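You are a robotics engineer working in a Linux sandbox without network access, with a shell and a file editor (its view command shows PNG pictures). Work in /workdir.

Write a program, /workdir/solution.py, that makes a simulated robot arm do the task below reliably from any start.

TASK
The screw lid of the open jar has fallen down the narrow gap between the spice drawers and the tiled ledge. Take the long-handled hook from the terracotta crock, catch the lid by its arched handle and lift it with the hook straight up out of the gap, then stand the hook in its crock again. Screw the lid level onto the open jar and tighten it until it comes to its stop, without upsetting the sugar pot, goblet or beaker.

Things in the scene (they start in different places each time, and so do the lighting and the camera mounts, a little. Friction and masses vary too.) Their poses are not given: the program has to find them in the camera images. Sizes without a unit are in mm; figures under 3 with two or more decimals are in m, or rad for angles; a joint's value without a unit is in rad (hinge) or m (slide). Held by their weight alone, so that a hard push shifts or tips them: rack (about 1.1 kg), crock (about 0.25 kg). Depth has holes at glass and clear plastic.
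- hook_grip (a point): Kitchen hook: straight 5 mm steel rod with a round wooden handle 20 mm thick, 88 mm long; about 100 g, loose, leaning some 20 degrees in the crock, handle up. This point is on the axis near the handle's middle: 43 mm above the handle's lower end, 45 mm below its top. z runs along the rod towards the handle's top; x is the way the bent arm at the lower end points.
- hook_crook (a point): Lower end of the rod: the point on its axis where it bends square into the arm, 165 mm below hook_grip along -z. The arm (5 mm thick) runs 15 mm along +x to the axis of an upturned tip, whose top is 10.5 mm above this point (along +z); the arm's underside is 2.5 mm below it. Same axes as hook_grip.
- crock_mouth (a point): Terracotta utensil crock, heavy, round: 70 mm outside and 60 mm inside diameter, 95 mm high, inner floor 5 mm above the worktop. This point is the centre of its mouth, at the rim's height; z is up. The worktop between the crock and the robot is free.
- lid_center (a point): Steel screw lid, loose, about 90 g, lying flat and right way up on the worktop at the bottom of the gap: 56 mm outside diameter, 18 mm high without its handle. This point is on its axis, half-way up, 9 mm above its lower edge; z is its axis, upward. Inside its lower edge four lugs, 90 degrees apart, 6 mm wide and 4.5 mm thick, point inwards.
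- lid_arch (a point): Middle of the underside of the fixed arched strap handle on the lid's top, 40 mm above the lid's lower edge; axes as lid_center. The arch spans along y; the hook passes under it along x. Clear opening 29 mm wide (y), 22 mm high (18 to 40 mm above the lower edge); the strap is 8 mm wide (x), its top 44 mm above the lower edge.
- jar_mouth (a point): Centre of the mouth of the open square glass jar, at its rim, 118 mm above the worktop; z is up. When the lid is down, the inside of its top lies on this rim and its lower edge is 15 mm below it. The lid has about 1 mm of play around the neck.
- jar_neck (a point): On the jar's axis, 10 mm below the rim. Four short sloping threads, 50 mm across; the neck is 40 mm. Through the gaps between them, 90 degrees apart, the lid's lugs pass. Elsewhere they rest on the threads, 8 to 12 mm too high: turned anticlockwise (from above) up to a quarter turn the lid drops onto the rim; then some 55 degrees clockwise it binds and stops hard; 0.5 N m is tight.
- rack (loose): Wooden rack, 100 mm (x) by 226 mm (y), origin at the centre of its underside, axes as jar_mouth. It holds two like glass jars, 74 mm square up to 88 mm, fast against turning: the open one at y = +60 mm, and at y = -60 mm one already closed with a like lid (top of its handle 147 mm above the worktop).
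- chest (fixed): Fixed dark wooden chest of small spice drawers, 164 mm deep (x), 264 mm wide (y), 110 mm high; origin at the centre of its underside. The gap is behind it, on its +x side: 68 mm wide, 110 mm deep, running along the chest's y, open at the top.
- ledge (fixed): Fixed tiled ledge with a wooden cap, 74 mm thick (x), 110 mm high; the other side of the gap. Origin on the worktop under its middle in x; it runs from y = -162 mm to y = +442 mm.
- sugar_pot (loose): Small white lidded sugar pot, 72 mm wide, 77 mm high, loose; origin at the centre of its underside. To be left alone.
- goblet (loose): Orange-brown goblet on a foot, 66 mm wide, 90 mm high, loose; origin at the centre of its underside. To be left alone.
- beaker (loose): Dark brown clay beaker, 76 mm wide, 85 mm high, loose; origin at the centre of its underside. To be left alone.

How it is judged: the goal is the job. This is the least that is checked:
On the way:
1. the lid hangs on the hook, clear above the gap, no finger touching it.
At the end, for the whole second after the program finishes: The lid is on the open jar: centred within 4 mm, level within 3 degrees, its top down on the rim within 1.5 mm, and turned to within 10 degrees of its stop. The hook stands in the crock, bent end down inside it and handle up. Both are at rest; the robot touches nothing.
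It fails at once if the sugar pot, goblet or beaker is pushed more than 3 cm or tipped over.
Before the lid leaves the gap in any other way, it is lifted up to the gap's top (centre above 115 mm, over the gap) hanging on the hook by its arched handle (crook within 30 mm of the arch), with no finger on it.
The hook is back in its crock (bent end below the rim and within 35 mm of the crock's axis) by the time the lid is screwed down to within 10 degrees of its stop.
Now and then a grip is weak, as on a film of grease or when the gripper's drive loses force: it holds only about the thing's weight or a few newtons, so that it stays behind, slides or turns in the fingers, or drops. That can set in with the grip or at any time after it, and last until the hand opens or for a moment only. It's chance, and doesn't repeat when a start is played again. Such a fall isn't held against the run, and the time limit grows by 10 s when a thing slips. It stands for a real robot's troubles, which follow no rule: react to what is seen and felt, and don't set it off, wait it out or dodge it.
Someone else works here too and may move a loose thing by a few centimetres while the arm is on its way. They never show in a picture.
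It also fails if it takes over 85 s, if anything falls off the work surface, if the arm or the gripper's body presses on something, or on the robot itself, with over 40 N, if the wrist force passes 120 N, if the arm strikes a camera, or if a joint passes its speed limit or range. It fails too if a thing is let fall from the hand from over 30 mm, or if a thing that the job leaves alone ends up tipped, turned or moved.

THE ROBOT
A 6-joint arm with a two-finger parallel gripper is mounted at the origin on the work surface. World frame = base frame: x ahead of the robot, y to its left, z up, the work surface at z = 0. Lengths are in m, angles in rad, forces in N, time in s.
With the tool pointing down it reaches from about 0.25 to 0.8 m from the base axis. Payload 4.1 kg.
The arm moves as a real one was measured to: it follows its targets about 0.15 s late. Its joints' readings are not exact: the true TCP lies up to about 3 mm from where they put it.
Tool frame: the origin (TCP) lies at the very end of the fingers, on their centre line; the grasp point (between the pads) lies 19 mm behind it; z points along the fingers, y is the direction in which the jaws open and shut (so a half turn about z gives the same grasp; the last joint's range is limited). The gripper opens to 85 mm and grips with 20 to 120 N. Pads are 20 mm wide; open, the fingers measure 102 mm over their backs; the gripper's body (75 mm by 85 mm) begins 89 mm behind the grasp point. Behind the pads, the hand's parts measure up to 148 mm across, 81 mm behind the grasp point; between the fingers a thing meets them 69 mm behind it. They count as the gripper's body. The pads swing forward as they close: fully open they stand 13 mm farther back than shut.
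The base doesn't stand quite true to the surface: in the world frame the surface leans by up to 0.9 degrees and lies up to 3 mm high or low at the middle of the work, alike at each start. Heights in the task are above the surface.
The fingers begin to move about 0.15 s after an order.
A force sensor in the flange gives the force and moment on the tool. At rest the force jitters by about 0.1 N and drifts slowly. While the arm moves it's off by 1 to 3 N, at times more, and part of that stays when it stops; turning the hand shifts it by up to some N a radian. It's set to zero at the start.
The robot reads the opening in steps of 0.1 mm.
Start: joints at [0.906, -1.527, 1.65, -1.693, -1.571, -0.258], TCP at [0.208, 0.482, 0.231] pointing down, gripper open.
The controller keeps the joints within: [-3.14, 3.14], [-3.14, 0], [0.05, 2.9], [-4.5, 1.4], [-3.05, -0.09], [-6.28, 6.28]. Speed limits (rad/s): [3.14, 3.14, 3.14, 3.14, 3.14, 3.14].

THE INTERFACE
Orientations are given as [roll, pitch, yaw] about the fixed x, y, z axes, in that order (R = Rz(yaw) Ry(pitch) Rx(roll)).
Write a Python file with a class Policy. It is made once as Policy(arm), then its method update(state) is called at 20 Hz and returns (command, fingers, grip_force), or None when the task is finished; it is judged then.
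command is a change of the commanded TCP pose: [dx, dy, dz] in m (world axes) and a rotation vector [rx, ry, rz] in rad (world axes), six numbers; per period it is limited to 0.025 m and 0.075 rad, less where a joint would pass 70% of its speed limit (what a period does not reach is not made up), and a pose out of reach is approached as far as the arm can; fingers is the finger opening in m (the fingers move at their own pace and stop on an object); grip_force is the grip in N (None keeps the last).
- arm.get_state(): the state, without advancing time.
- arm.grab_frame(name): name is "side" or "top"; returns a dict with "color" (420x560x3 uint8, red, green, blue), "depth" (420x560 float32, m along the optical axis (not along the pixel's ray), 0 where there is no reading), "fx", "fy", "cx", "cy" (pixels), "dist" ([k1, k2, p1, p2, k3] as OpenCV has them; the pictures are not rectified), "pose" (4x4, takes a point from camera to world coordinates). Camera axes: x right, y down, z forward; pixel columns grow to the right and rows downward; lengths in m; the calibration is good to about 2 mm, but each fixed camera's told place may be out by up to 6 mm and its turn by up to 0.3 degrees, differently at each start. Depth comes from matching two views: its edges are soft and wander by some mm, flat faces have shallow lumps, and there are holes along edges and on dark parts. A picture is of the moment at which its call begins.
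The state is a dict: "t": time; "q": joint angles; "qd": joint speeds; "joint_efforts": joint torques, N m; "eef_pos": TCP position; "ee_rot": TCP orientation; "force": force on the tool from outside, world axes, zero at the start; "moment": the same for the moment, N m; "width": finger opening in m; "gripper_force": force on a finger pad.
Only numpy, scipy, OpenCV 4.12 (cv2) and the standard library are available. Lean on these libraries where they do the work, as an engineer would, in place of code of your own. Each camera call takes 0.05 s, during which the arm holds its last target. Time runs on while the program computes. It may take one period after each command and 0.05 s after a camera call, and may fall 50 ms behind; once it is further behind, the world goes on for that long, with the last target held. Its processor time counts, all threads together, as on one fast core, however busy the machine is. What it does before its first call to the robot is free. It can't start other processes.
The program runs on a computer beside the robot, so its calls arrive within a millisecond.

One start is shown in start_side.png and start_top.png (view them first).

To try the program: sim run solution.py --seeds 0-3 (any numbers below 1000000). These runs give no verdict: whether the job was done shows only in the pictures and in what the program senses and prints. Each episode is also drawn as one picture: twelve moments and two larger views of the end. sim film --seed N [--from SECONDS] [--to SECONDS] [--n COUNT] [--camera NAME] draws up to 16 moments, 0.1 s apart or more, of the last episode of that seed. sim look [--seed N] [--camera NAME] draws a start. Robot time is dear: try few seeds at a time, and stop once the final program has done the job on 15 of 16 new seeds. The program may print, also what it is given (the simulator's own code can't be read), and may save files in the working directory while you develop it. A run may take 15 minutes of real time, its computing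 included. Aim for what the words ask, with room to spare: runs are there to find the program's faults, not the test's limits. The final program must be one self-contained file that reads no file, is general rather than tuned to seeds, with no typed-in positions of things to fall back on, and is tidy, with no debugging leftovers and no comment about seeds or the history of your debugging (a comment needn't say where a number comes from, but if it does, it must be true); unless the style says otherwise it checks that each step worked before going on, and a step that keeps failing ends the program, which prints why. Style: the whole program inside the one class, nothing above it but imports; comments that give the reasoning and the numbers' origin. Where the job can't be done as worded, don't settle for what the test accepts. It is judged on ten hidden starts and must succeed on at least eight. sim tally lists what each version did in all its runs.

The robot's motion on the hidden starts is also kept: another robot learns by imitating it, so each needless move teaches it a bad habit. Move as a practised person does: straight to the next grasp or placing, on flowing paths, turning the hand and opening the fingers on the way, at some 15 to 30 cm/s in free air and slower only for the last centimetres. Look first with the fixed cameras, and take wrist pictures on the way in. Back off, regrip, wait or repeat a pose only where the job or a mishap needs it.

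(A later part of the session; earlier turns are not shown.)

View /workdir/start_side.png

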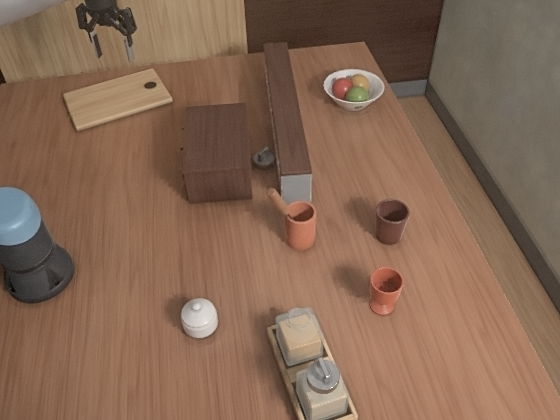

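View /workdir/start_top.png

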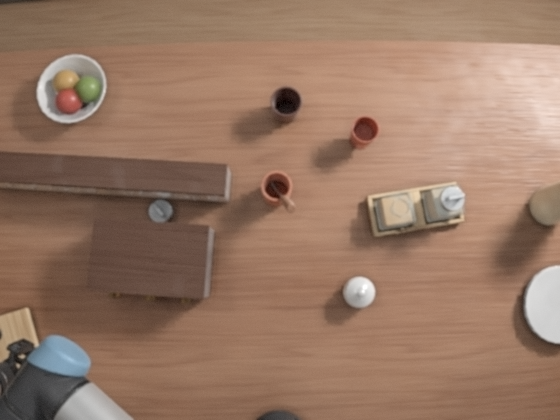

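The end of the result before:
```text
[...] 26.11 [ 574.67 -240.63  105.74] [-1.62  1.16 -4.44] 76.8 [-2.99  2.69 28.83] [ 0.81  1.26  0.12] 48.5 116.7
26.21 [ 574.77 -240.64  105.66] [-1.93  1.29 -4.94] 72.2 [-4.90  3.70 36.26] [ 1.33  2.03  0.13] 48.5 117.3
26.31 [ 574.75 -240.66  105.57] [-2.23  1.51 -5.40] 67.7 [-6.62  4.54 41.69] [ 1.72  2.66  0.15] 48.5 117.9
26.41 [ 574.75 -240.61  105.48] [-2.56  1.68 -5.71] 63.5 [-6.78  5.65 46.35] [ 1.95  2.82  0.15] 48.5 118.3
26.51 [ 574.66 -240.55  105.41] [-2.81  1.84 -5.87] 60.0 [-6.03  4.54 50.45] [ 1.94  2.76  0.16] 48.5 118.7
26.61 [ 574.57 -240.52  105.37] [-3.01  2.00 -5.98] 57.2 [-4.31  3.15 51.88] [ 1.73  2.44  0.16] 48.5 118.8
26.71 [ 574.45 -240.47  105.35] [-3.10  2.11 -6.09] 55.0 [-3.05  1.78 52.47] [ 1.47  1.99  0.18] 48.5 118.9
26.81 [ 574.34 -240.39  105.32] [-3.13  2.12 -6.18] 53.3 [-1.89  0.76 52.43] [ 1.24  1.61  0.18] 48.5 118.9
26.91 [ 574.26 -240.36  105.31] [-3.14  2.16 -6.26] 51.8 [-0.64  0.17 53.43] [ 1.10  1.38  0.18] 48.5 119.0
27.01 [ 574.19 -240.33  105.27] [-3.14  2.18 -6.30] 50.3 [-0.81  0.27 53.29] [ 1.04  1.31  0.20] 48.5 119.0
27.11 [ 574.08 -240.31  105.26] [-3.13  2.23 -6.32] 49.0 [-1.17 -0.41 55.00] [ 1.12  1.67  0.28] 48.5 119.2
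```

```bash
cd /workdir && python3 tb.py 29 27.1 28.2; python3 wk.py 29; head -20 data/s29.txt
```

```text
27.11 [ 574.08 -240.31  105.26] [-3.13  2.23 -6.32] 49.0 [ 0.00  0.00  0.00] [ 0.00  0.00  0.00] 48.5 119.2
27.16 [ 574.00 -240.27  105.26] [-3.14  2.24 -6.29] 48.3 [-1.27 -0.09  1.38] [ 0.19  0.27  0.13] 48.5 119.2
27.21 [ 573.90 -240.17  105.23] [-3.15  2.22 -6.23] 47.6 [-2.00  0.72  2.32] [ 0.45  0.56  0.24] 48.5 119.3
27.26 [ 573.81 -240.07  105.23] [ 0.00  0.00  0.00] 47.0 [-3.03  1.75  2.60] [ 0.69  0.73  0.34] 48.5 119.4
27.31 [ 573.74 -239.95  105.28] [ 0.07 -0.12 -0.05] 46.5 [-2.75  2.23  0.60] [ 0.84  0.74  0.40] 48.5 119.3
27.36 [ 573.84 -239.94  105.68] [-0.03 -0.13 -0.44] 46.4 [  2.14  -0.48 -24.87] [ 0.07 -0.64  0.15] 48.5 116.9
27.41 [ 573.94 -239.96  105.94] [-0.13 -0.11 -0.71] 46.6 [  2.39   0.38 -39.49] [ 0.11 -0.71 -0.04] 48.5 115.6
27.46 [ 573.99 -239.95  106.07] [-0.18 -0.12 -0.84] 46.7 [  1.88   0.56 -45.33] [ 0.22 -0.64 -0.13] 48.5 115.0
27.51 [ 574.03 -239.95  106.14] [-0.22 -0.11 -0.90] 46.8 [  1.32   0.87 -47.99] [ 0.34 -0.53 -0.17] 48.5 114.8
27.56 [ 574.05 -239.96  106.16] [-0.24 -0.10 -0.93] 46.9 [  1.11   1.34 -49.21] [ 0.40 -0.43 -0.18] 48.5 114.7
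27.61 [ 574.06 -239.95  106.16] [-0.25 -0.11 -0.93] 46.9 [  0.75   1.42 -49.60] [ 0.44 -0.38 -0.21] 48.5 114.6
27.66 [ 573.60 -239.86  105.36] [ 0.20 -0.21 -0.12] 47.0 [  2.29  -2.17 -70.69] [-1.05 -1.27 -0.27] 54.5 22.0
27.71 [ 573.61 -239.94  105.01] [ 0.20 -0.13  0.22] 47.0 [  3.14  -0.86 -63.49] [-1.04 -1.69 -0.27] 62.0 0.0
27.76 [ 573.77 -240.04  105.16] [ 0.04 -0.03  1.14] 47.0 [  3.33  -0.88 -63.46] [-1.04 -1.69 -0.28] 69.4 0.0
27.81 [ 573.80 -240.04  105.21] [ 0.01 -0.02  4.23] 47.0 [  3.57  -1.08 -63.19] [-1.04 -1.68 -0.28] 76.9 0.0
27.86 [ 573.75 -240.03  105.41] [ 0.06 -0.04  9.09] 47.0 [  3.24  -1.15 -63.98] [-1.04 -1.70 -0.27] 79.9 0.0
27.91 [ 573.71 -240.00  106.28] [ 0.10 -0.07 14.96] 47.0 [  3.49  -0.97 -64.19] [-1.05 -1.68 -0.28] 80.0 0.0
27.96 [ 573.66 -239.96  108.39] [ 0.14 -0.11 20.91] 47.0 [  3.22  -1.26 -64.52] [-1.05 -1.69 -0.27] 80.0 0.0
28.01 [ 573.65 -239.96  112.03] [ 0.15 -0.11 26.25] 47.0 [  3.22  -1.22 -65.02] [-1.05 -1.69 -0.27] 80.0 0.0
28.06 [ 573.68 -239.98  117.24] [ 0.13 -0.09 30.49] 47.0 [  2.90  -1.79 -65.24] [-1.05 -1.68 -0.27] 80.0 0.0
28.11 [ 573.74 -240.00  123.87] [ 0.07 -0.07 33.33] 47.0 [  2.68  -1.04 -65.16] [-1.06 -1.69 -0.27] 80.0 0.0
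28.16 [ 573.81 -240.08  131.67] [-0.00  0.01 34.51] 47.0 [  2.85  -1.96 -64.07] [-1.04 -1.68 -0.28] 80.0 0.0
data/s29.pkl 4.91
  gf   42   41   41   26   22   22   22   22   22   22   22   22   22   22   22    0    0   13   41   41   41   41   41   13    9    8    8    8    8    8    8    8    8    8    0    0    3   40   40
  w  18.7 18.7 18.7 19.1 19.3 19.3 19.3 19.3 19.3 19.3 19.3 19.3 19.3 19.3 19.3 24.5 25.3 19.4 18.7 18.7 18.7 18.7 18.7 19.5 19.7 19.7 19.7 19.7 19.7 19.7 19.7 19.7 19.7 19.7 24.9 25.7 19.7 18.7 18.7
  op    0    0    0    0    0    0    0    0    0    0    0   25   25    0    0    0    0    0    0    0    0    0    0    0    0    0    0    0    0    0   26   26    0    0    0    0    0    0    0
  z   133  133  134  136  139  140  139  137  135  134  134  134  133  133  133  133  133  133  133  133  133  133  133  133  133  133  133  133  133  133  133  133  133  133  133  133  133  133  133
  Fz  3.9  2.4  1.0  0.8  1.4  3.5  1.5  1.1  1.7  4.0  4.1  3.9  4.3  4.2  4.4  2.3  2.2  3.1  3.2  3.1  3.1  3.2  3.0  2.4  1.4  1.5  2.4  3.0  3.2  3.2  3.1  3.3  3.1  3.3  2.5  2.1  3.0  3.3  3.2
 0.10 STEP reach_hook
 4.21 STEP draw_hook
 4.91 STEP let_hook_settle
 5.31 rest renew 21.6039
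 5.71 rest renewed 40.7819
 5.81 STEP draw_hook
 5.91 STEP let_hook_settle
 6.26 rest renew 8.2064
 6.66 rest renewed 40.0443
 6.76 STEP draw_hook
 7.76 hook seen [-0.6311  0.919   0.    ] [ -0.8928  -0.     137.6556] spin -10 match 0.76 
 7.76 STEP enter_gap
 8.51 hook seen [0.4455 0.6629 0.    ] [ -0.7572  -0.     137.717 ] spin 0 match 0.87 
 8.86 hook seen [0.5899 1.0627 0.    ] [ -0.6566  -0.     137.7626] spin 0 match 0.80 
 9.16 hook seen [0.7181 1.2045 0.    ] [ -0.8103  -0.     137.6929] spin 0 match 0.83 
10.16 STEP lift_lid
12.06 STEP set_lid_down
14.36 STEP unhook
15.16 STEP return_hook
16.06 hook seen [1.0862 1.2134 0.    ] [ -1.7362  -0.     137.2733] spin 0 match 0.68
```

```bash
cd /workdir && md5sum solution.py && sim run solution.py --seeds 100-103
```

```text
7016cf8f0b74a02de44b6b171cc7fe58  solution.py
seed 100: ran (30.8 s)
  peaks (forces smoothed over 0.04 s; joint_speed as a share of its limit): {'wrist_N': 65.18, 'joint_speed': 0.48}
  printed:
    4.7 s: the grip on the hook has gone weak
    12.7 s: the grip on the hook has gone weak
    Done: the lid was turned 54 degrees to 0.54 N m; its lower edge is seen at 102 mm.
seed 101: ran (29.65 s)
  peaks (forces smoothed over 0.04 s; joint_speed as a share of its limit): {'wrist_N': 65.27, 'joint_speed': 0.48}
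  printed:
    4.5 s: the grip on the hook has gone weak
    5.5 s: the grip on the hook has gone weak
    Done: the lid was turned 49 degrees to 0.59 N m; its lower edge is seen at 102 mm.
seed 102: ran (28.2 s, 0.05 s of it while the program computed)
  peaks (forces smoothed over 0.04 s; joint_speed as a share of its limit): {'wrist_N': 65.73, 'joint_speed': 0.43}; upsets: ['rack was moved 26 mm at 20.2 s']
  printed:
    Done: the lid was turned 53 degrees to 0.59 N m; its lower edge is seen at 104 mm.
seed 103: ran (32.95 s)
  peaks (forces smoothed over 0.04 s; joint_speed as a share of its limit): {'wrist_N': 67.4, 'joint_speed': 0.44}; upsets: ['rack was moved 18 mm at 3.9 s']
  printed:
    7.3 s: the grip on the hook has gone weak
    22.4 s: the grip on the lid has gone weak
    Done: the lid was turned 55 degrees to 0.51 N m; its lower edge is seen at 103 mm.
seed 100 drawn, picture: /workdir/pics/film_54_100.png
seed 101 drawn, picture: /workdir/pics/film_54_101.png
seed 102 drawn, picture: /workdir/pics/film_54_102.png
seed 103 drawn, picture: /workdir/pics/film_54_103.png
4 run
```

View /workdir/pics/film_54_100.png

View /workdir/pics/film_54_101.png

View /workdir/pics/film_54_102.png

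View /workdir/pics/film_54_103.png

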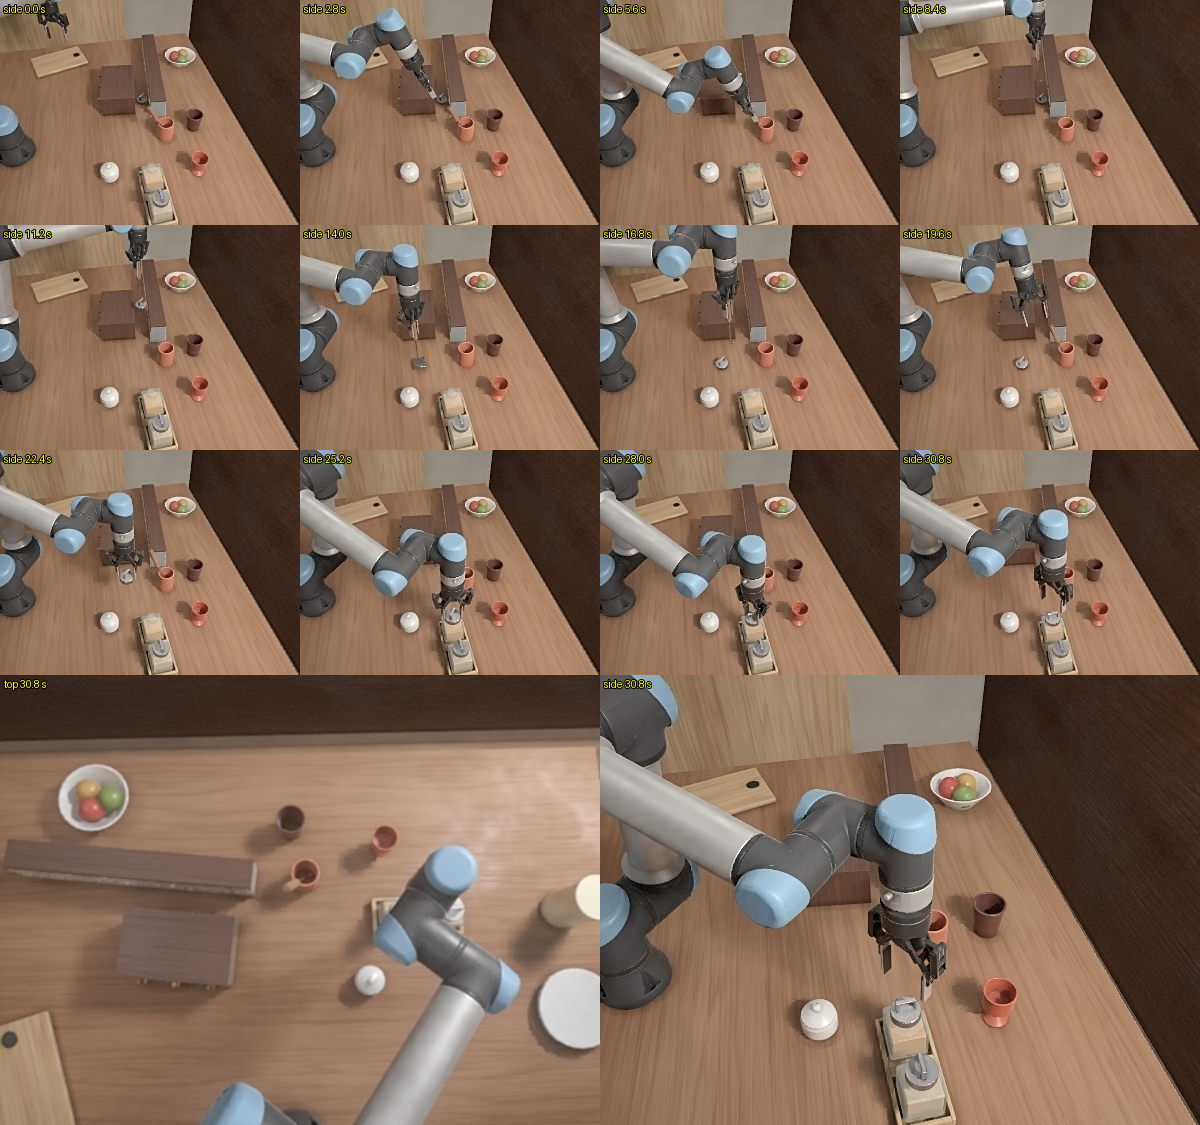

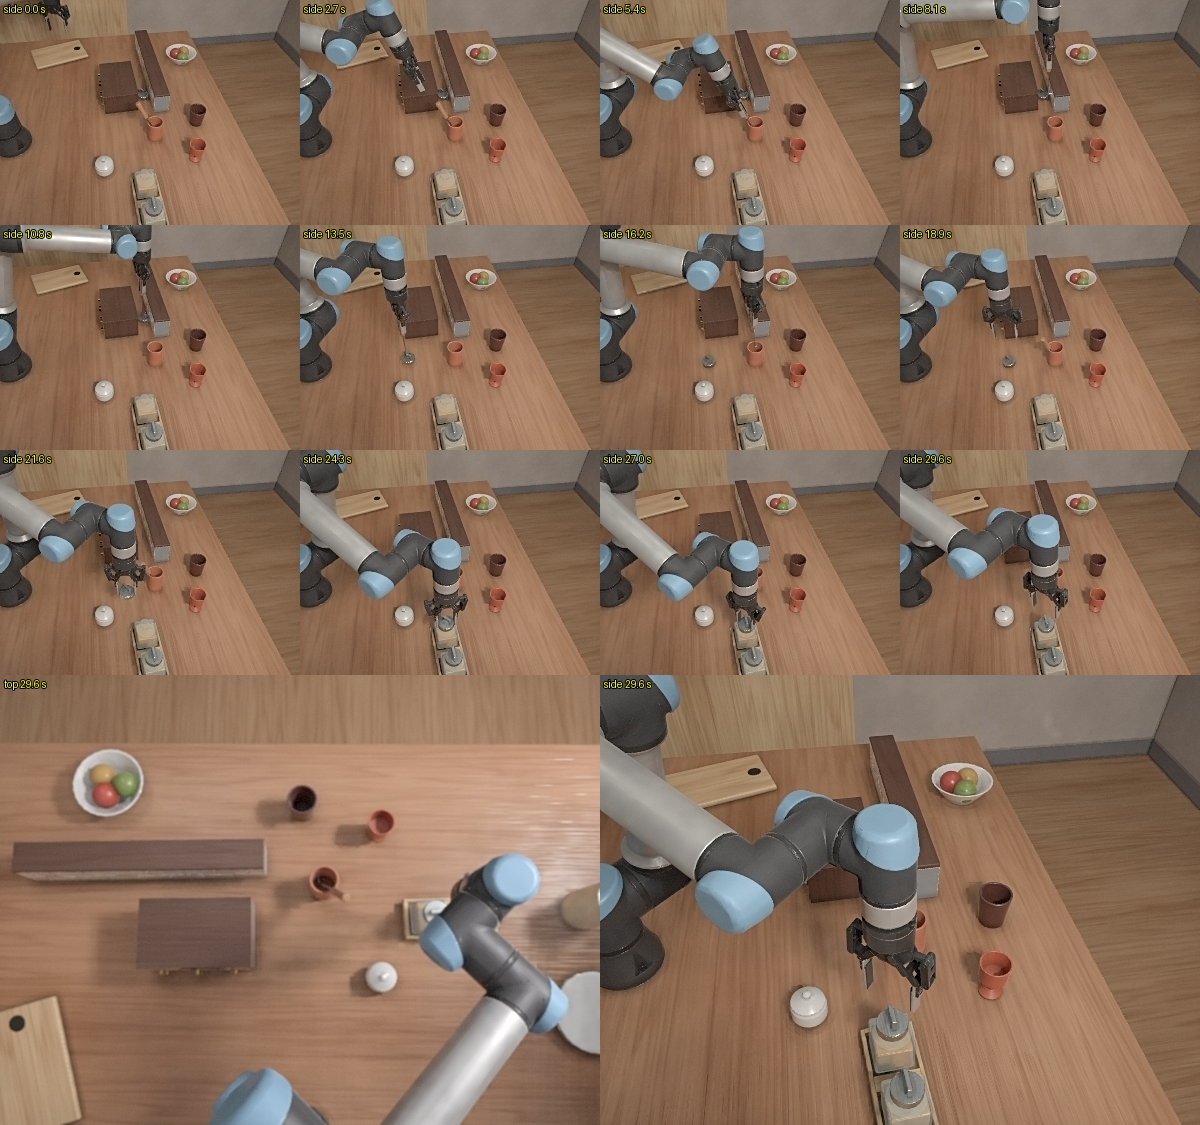

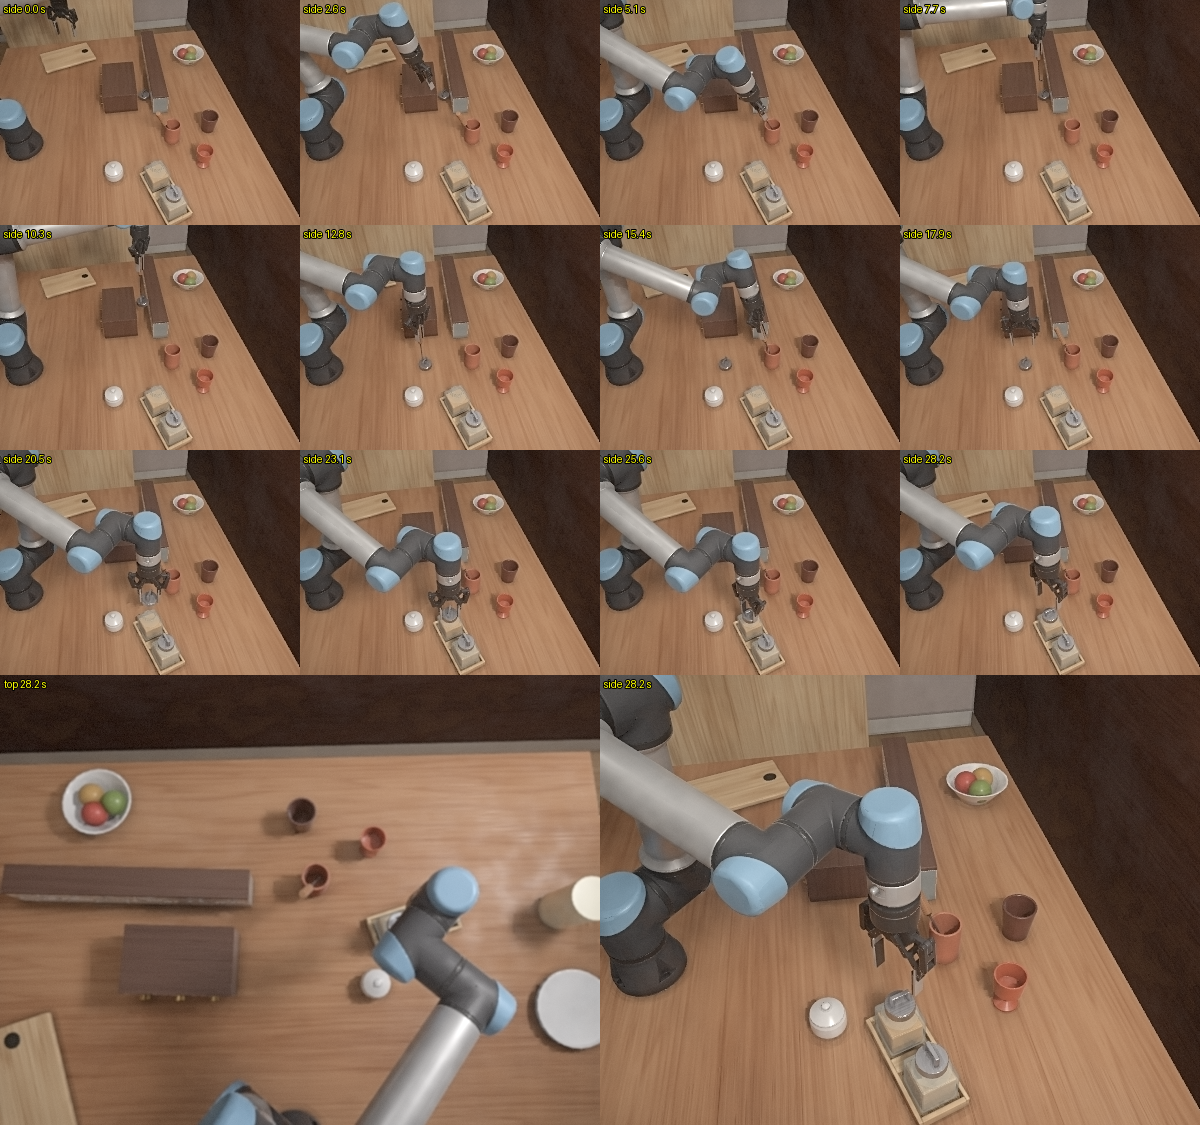

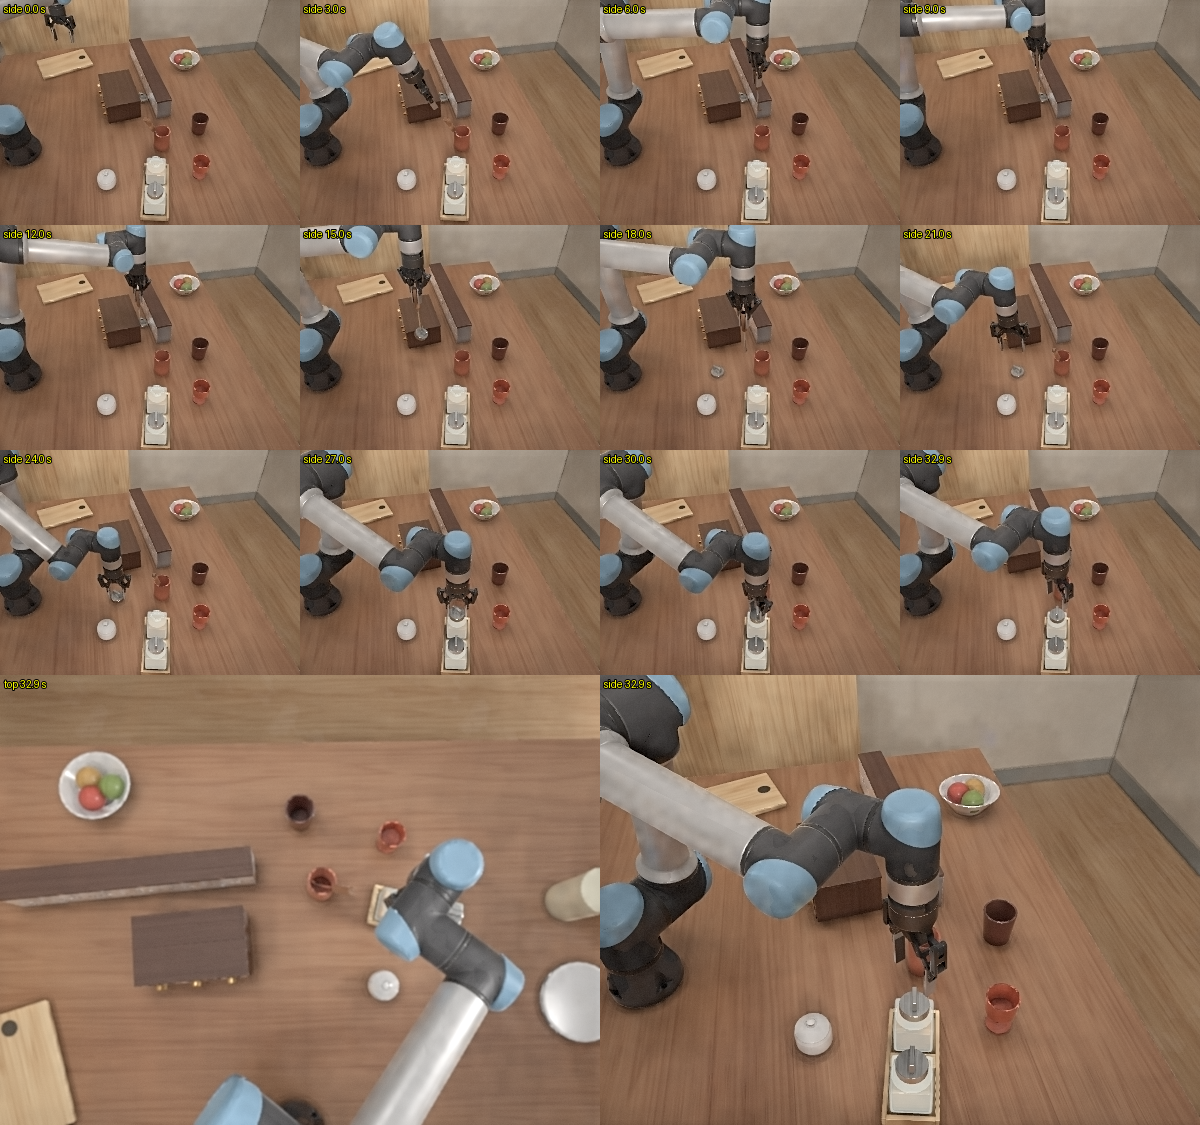

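```bash
cd /workdir && sim film --seed 103 --from 19 --to 32.9 --n 12 --camera top; python3 - <<'P'
from u import *
for s in range(31):
    try:d=pickle.load(open('data/s%d.pkl'%s,'rb'))
    except: continue
    r=d['rack']-d['crock'];print(s,'%.3f %.2f out %.2f'%(np.linalg.norm(r),np.arctan2(r[1],r[0]),np.arctan2(d['crock'][1],d['crock'][0])),end=' | ')
P
```

```text
picture: /workdir/pics/part_4_103.png
0 0.278 -1.81 out -0.05 | 1 0.208 -1.91 out -0.08 | 2 0.258 -1.98 out -0.04 | 3 0.238 -2.02 out -0.05 | 4 0.264 -2.00 out -0.01 | 5 0.214 -2.02 out -0.06 | 6 0.196 -2.11 out -0.10 | 7 0.288 -2.04 out -0.02 | 8 0.259 -1.89 out -0.07 | 9 0.251 -2.06 out -0.03 | 10 0.241 -1.86 out -0.02 | 11 0.264 -1.91 out -0.06 | 12 0.300 -1.93 out -0.01 | 13 0.261 -2.07 out -0.11 | 14 0.227 -1.80 out -0.05 | 15 0.194 -2.02 out -0.10 | 16 0.225 -2.11 out -0.11 | 17 0.222 -2.03 out -0.05 | 20 0.254 -2.19 out -0.13 | 21 0.231 -1.72 out -0.10 | 22 0.229 -1.97 out -0.12 | 23 0.248 -1.93 out -0.04 | 24 0.273 -1.77 out -0.09 | 25 0.251 -1.99 out -0.02 | 26 0.258 -1.72 out -0.02 | 27 0.190 -1.90 out -0.09 | 28 0.266 -1.70 out -0.06 | 29 0.204 -1.85 out -0.07 | 30 0.266 -1.82 out -0.03 |
```

View /workdir/pics/part_4_103.png

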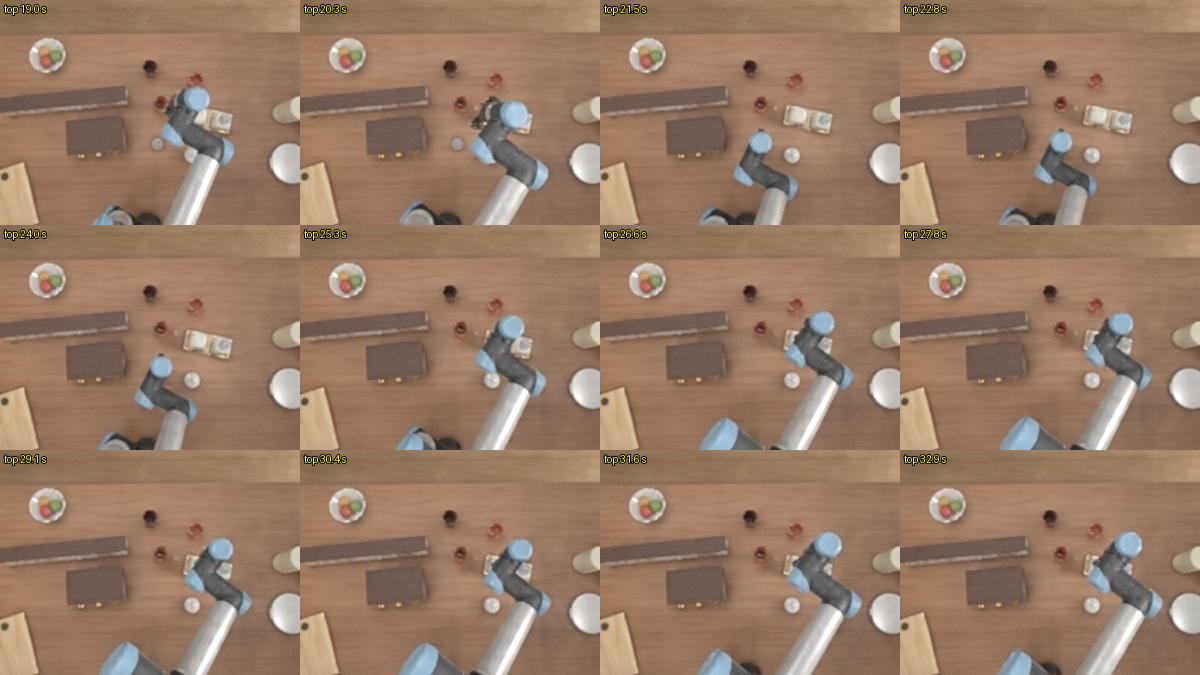

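```bash
cd /workdir && sim run solution.py --seeds 104-109 | sed 's/(forces.*limit)//'; cat > ends.py <<'P'
import sys,glob,os,cv2,numpy as np
ims=[]
for s in sys.argv[1:]:
    im=cv2.imread(max(glob.glob('pics/film_*_%s.png'%s),key=os.path.getmtime))
    row=np.hstack([cv2.resize(im[0:225,0:300],(400,300)),cv2.resize(im[225:450,0:300],(400,300)),cv2.resize(im[225:450,300:600],(400,300)),im[760:1060,220:520],im[825:1125,780:1060]])
    cv2.putText(row,s,(5,290),0,.9,(0,255,255),2);ims.append(row)
cv2.imwrite('o.png',np.vstack(ims))
P
python3 ends.py 104 105 106 107 108 109
```

View /workdir/o.png

```text
seed 104: ran (30.2 s, 0.05 s of it while the program computed)
  peaks : {'wrist_N': 64.58, 'joint_speed': 0.45}
  printed:
    Done: the lid was turned 52 degrees to 0.58 N m; its lower edge is seen at 103 mm.
seed 105: ran (27.4 s, 0.05 s of it while the program computed)
  peaks : {'wrist_N': 67.39, 'joint_speed': 0.43}; upsets: ['rack was moved 29 mm at 19.7 s']
  printed:
    Done: the lid was turned 53 degrees to 0.54 N m; its lower edge is seen at 102 mm.
seed 106: ran (28.0 s)
  peaks : {'wrist_N': 64.3, 'joint_speed': 0.46}
  printed:
    Done: the lid was turned 51 degrees to 0.56 N m; its lower edge is seen at 104 mm.
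seed 107: ran (28.75 s)
  peaks : {'wrist_N': 65.74, 'joint_speed': 0.55}
  printed:
    Done: the lid was turned 49 degrees to 0.54 N m; its lower edge is seen at 103 mm.
seed 108: ran (30.85 s, 0.05 s of it while the program computed)
  peaks : {'wrist_N': 65.86, 'joint_speed': 0.4}; upsets: ['rack was moved 27 mm at 20.8 s']
  printed:
    24.6 s: the grip on the lid has gone weak
    Done: the lid was turned 47 degrees to 0.61 N m; its lower edge is seen at 103 mm.
seed 109: ran (31.7 s)
  peaks : {'wrist_N': 65.59, 'joint_speed': 0.46}
  printed:
    Done: the lid was turned 53 degrees to 0.53 N m; its lower edge is seen at 103 mm.
seed 104 drawn, picture: /workdir/pics/film_60_104.png
seed 105 drawn, picture: /workdir/pics/film_60_105.png
seed 106 drawn, picture: /workdir/pics/film_60_106.png
seed 107 drawn, picture: /workdir/pics/film_60_107.png
seed 108 drawn, picture: /workdir/pics/film_60_108.png
seed 109 drawn, picture: /workdir/pics/film_60_109.png
6 run
```

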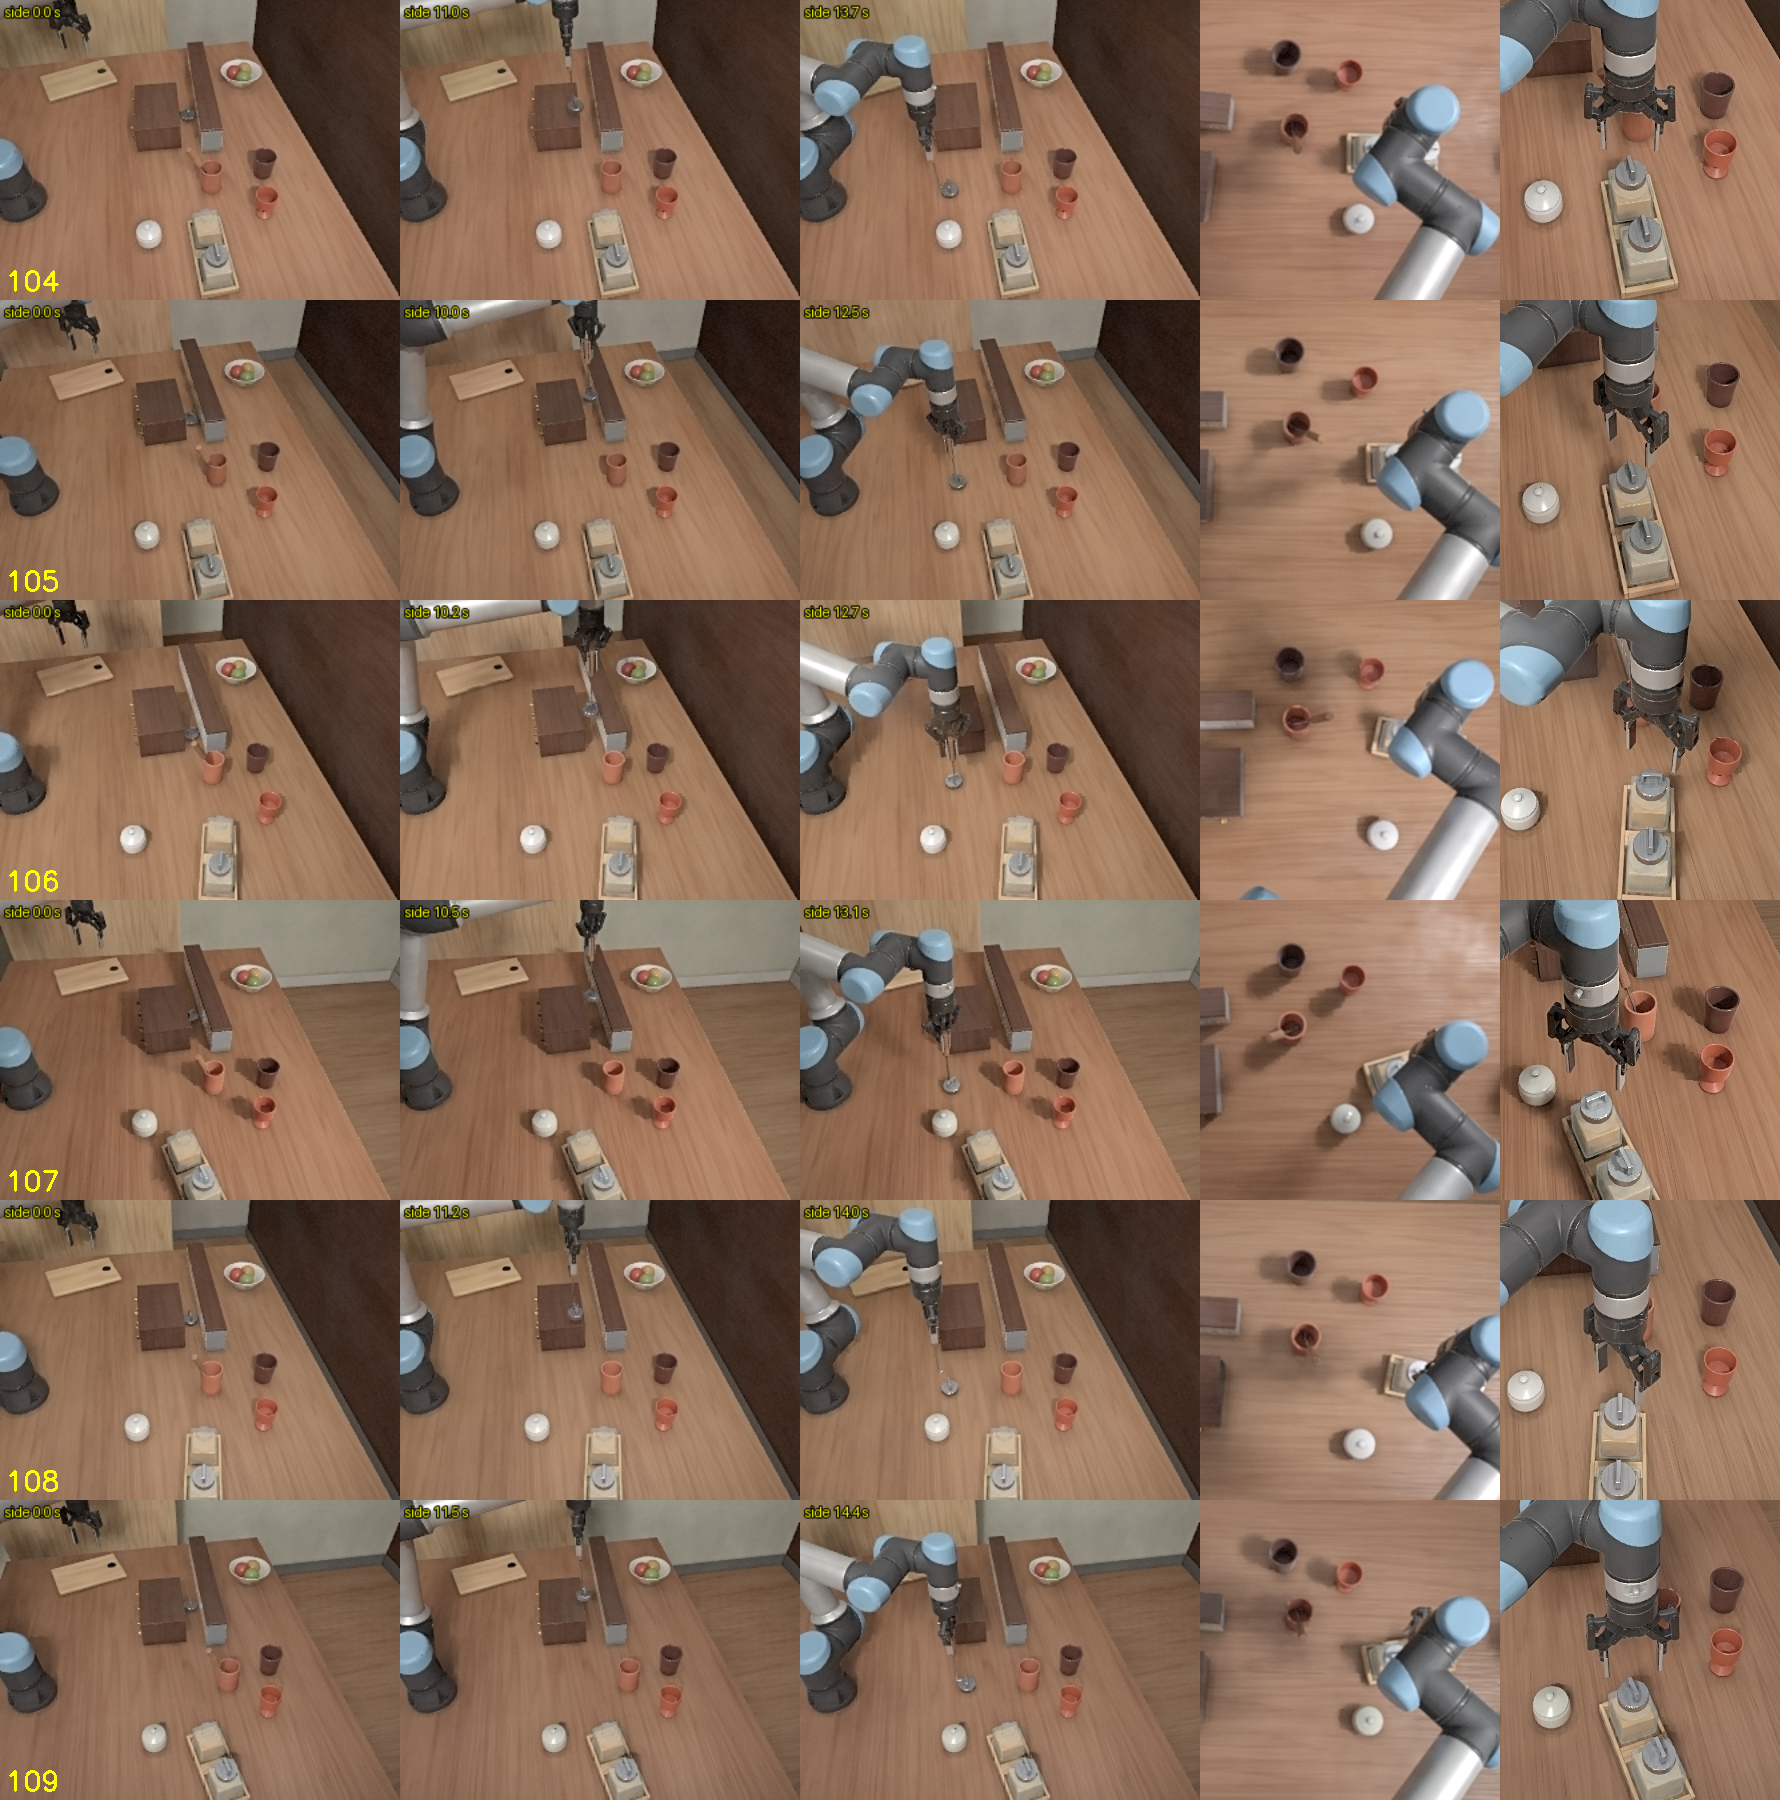

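```bash
cd /workdir && sim run solution.py --seeds 110-115 | sed 's/(forces.*limit)//'; python3 ends.py 110 111 112 113 114 115; sim tally | tail -9; md5sum solution.py
```

View /workdir/o.png

```text
seed 110: ran (30.55 s)
  peaks : {'wrist_N': 64.62, 'joint_speed': 0.53}
  printed:
    18.3 s: the grip on the lid has gone weak
    19.9 s: the grip on the lid has gone weak
    Done: the lid was turned 51 degrees to 0.53 N m; its lower edge is seen at 101 mm.
seed 111: ran (28.1 s, 0.05 s of it while the program computed)
  peaks : {'wrist_N': 65.56, 'joint_speed': 0.51}
  printed:
    Done: the lid was turned 52 degrees to 0.58 N m; its lower edge is seen at 103 mm.
seed 112: ran (29.55 s, 0.05 s of it while the program computed)
  peaks : {'wrist_N': 67.09, 'joint_speed': 0.43}
  printed:
    18.4 s: the grip on the lid has gone weak
    Done: the lid was turned 57 degrees to 0.52 N m; its lower edge is seen at 102 mm.
seed 113: ran (28.42 s, 0.07 s of it while the program computed)
  peaks : {'wrist_N': 63.14, 'joint_speed': 0.4}
  printed:
    Done: the lid was turned 47 degrees to 0.55 N m; its lower edge is seen at 102 mm.
seed 114: ran (29.55 s, 0.05 s of it while the program computed)
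  peaks : {'wrist_N': 65.46, 'joint_speed': 0.54}
  printed:
    Done: the lid was turned 55 degrees to 0.64 N m; its lower edge is seen at 103 mm.
seed 115: ran (27.9 s)
  peaks : {'wrist_N': 64.67, 'joint_speed': 0.52}
  printed:
    Done: the lid was turned 51 degrees to 0.61 N m; its lower edge is seen at 101 mm.
seed 110 drawn, picture: /workdir/pics/film_66_110.png
seed 111 drawn, picture: /workdir/pics/film_66_111.png
seed 112 drawn, picture: /workdir/pics/film_66_112.png
seed 113 drawn, picture: /workdir/pics/film_66_113.png
seed 114 drawn, picture: /workdir/pics/film_66_114.png
seed 115 drawn, picture: /workdir/pics/film_66_115.png
6 run
version 8, dev.py: 12 runs, on seeds 6-17; peak wrist force 48 N, highest fall 3 mm, largest shift of a thing to be left alone 0 mm
version 9, dev.py: 3 runs, on seeds 4,10,15; peak wrist force 47 N, highest fall 3 mm, largest shift of a thing to be left alone 0 mm
version 10, dev.py: 2 runs, on seeds 20-21; peak wrist force 47 N, highest fall 70 mm, largest shift of a thing to be left alone 0 mm
version 11, dev.py: 4 runs, on seeds 22-25; peak wrist force 48 N, highest fall 3 mm, largest shift of a thing to be left alone 0 mm
version 12, dev.py: 3 runs, on seeds 26-28; peak wrist force 46 N, highest fall 89 mm, largest shift of a thing to be left alone 0 mm
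version 13, dev.py: 1 runs, on seeds 29; peak wrist force 46 N, highest fall 3 mm, largest shift of a thing to be left alone 0 mm
version 14, dev.py: 1 runs, on seeds 29; peak wrist force 74 N, highest fall 3 mm, largest shift of a thing to be left alone 0 mm
version 15, dev.py: 2 runs, on seeds 29-30; peak wrist force 67 N, highest fall 3 mm, largest shift of a thing to be left alone 0 mm
version 16, solution.py as it stands: 16 runs, on seeds 100-115; peak wrist force 67 N, highest fall 4 mm, largest shift of a thing to be left alone 0 mm
7016cf8f0b74a02de44b6b171cc7fe58  solution.py
```

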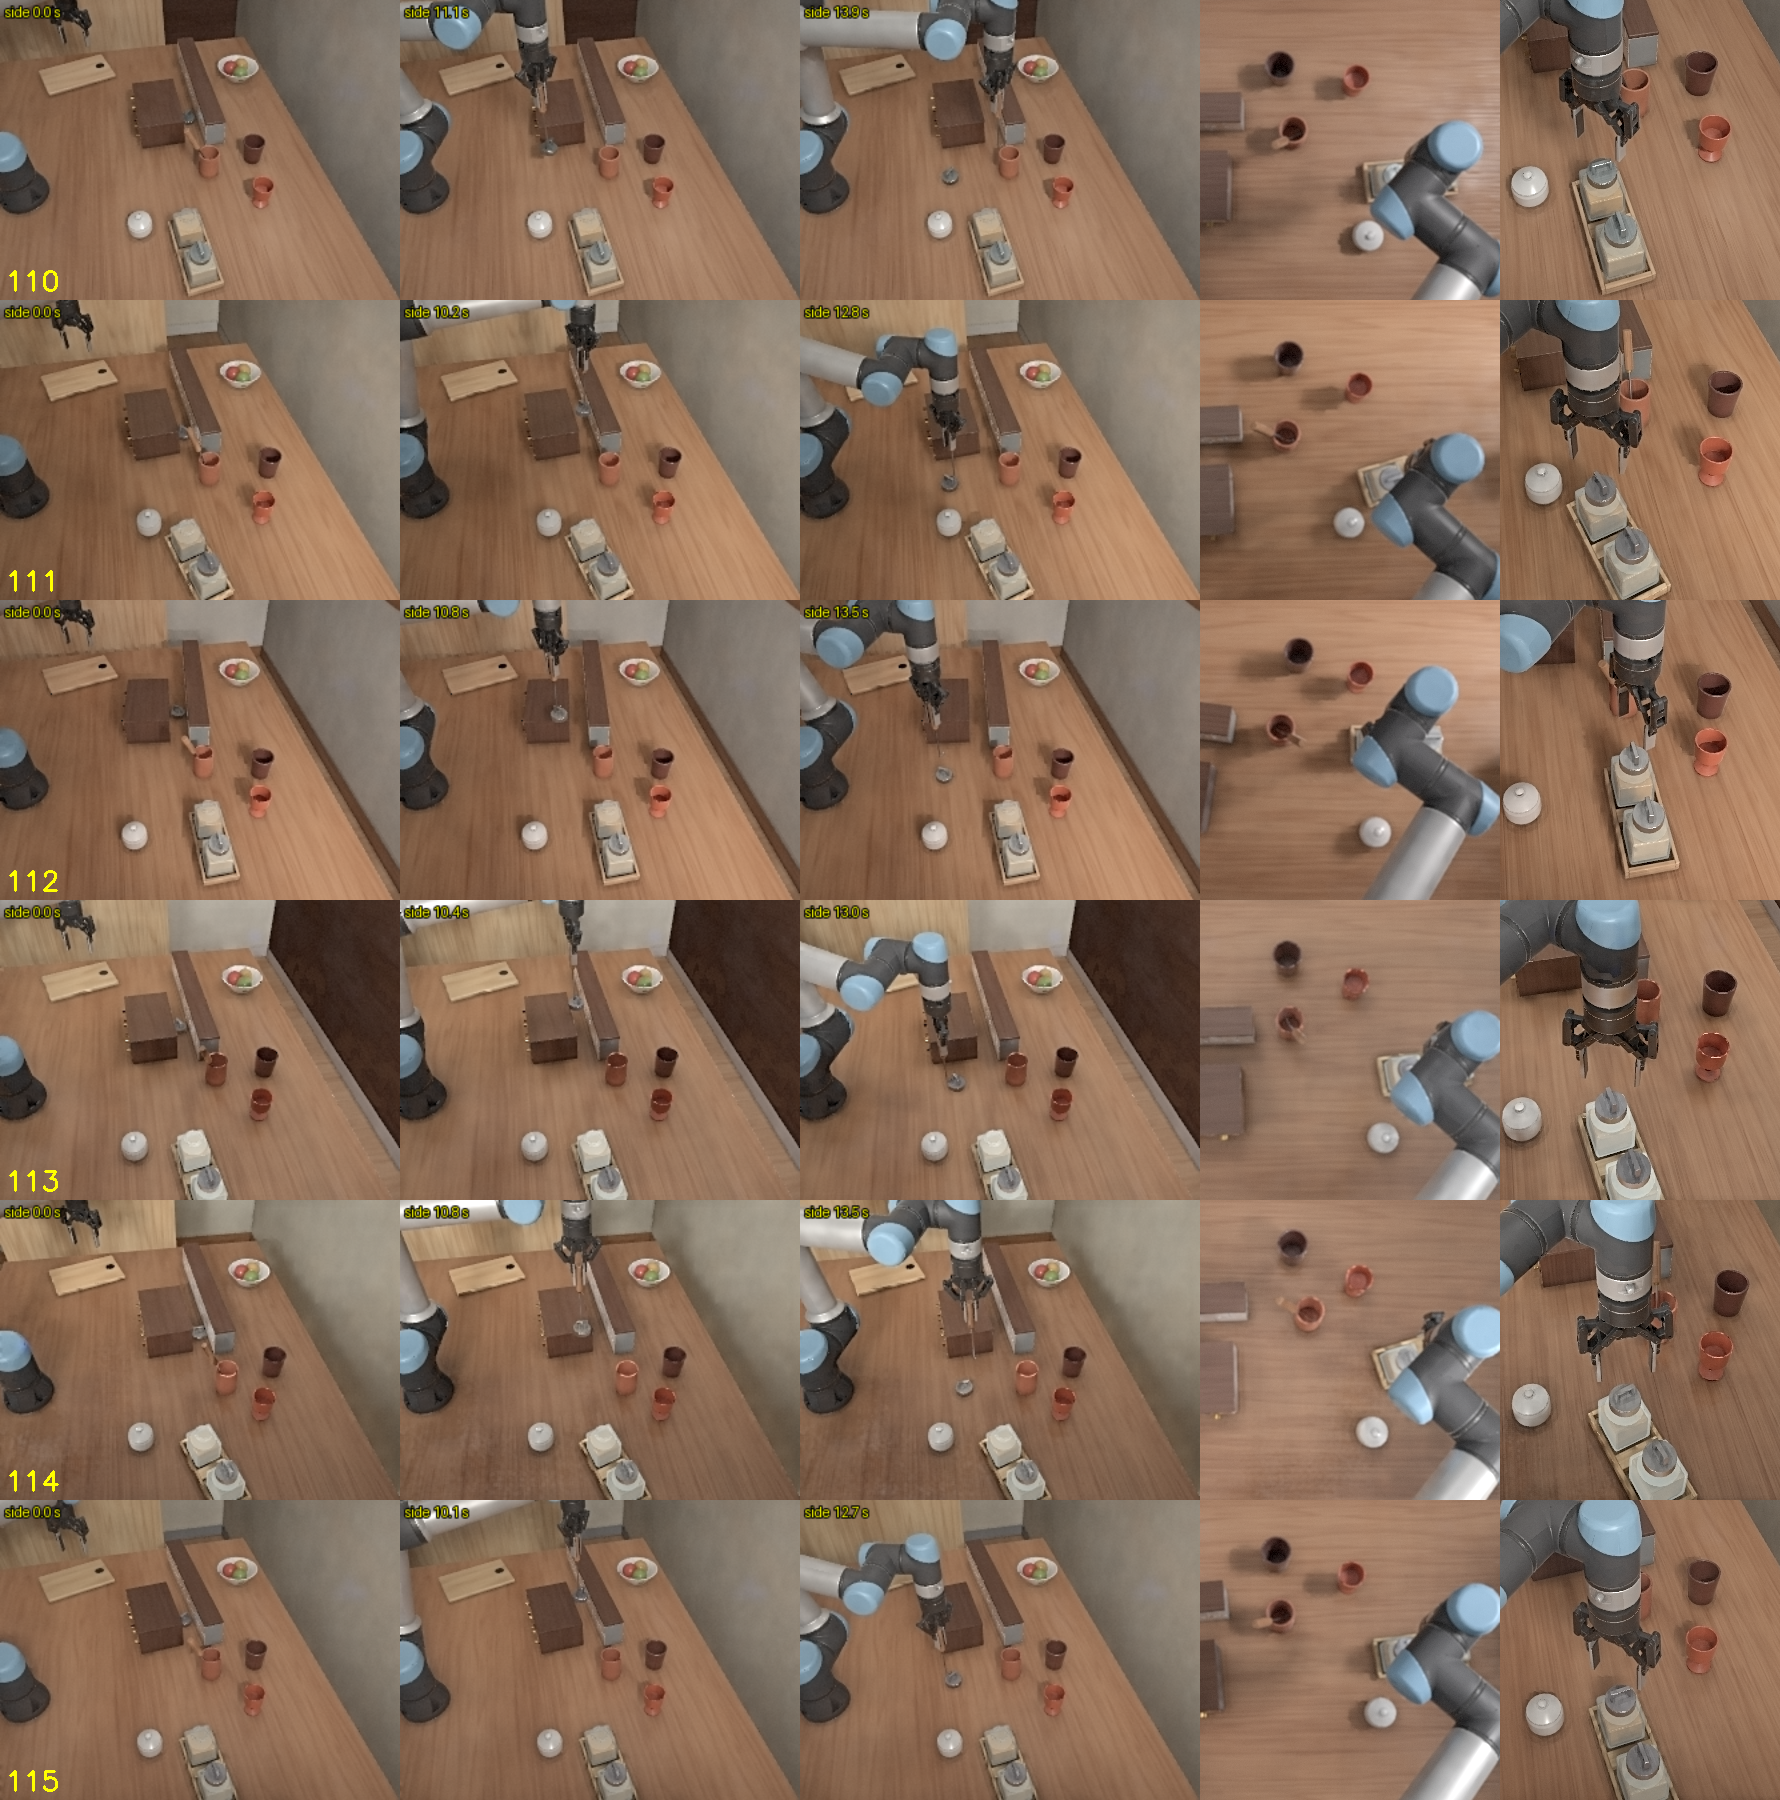

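```bash
cd /workdir && grep -niE "seed|debug|self\.note|open\(|pickle|TODO" solution.py; python3 - <<'P'
import ast,re
s=open('solution.py').read();t=ast.parse(s)
print([type(n).__name__ for n in t.body], len(s.splitlines()))
print('unused:',[f.name for f in t.body[-1].body if isinstance(f,ast.FunctionDef) and len(re.findall(r'\b%s\b'%f.name,s))<2])
P
md5sum solution.py
```

```text
['ImportFrom', 'ImportFrom', 'Import', 'Import', 'ImportFrom', 'ImportFrom', 'ImportFrom', 'ClassDef'] 1359
unused: ['__init__', 'update']
7016cf8f0b74a02de44b6b171cc7fe58  solution.py
```

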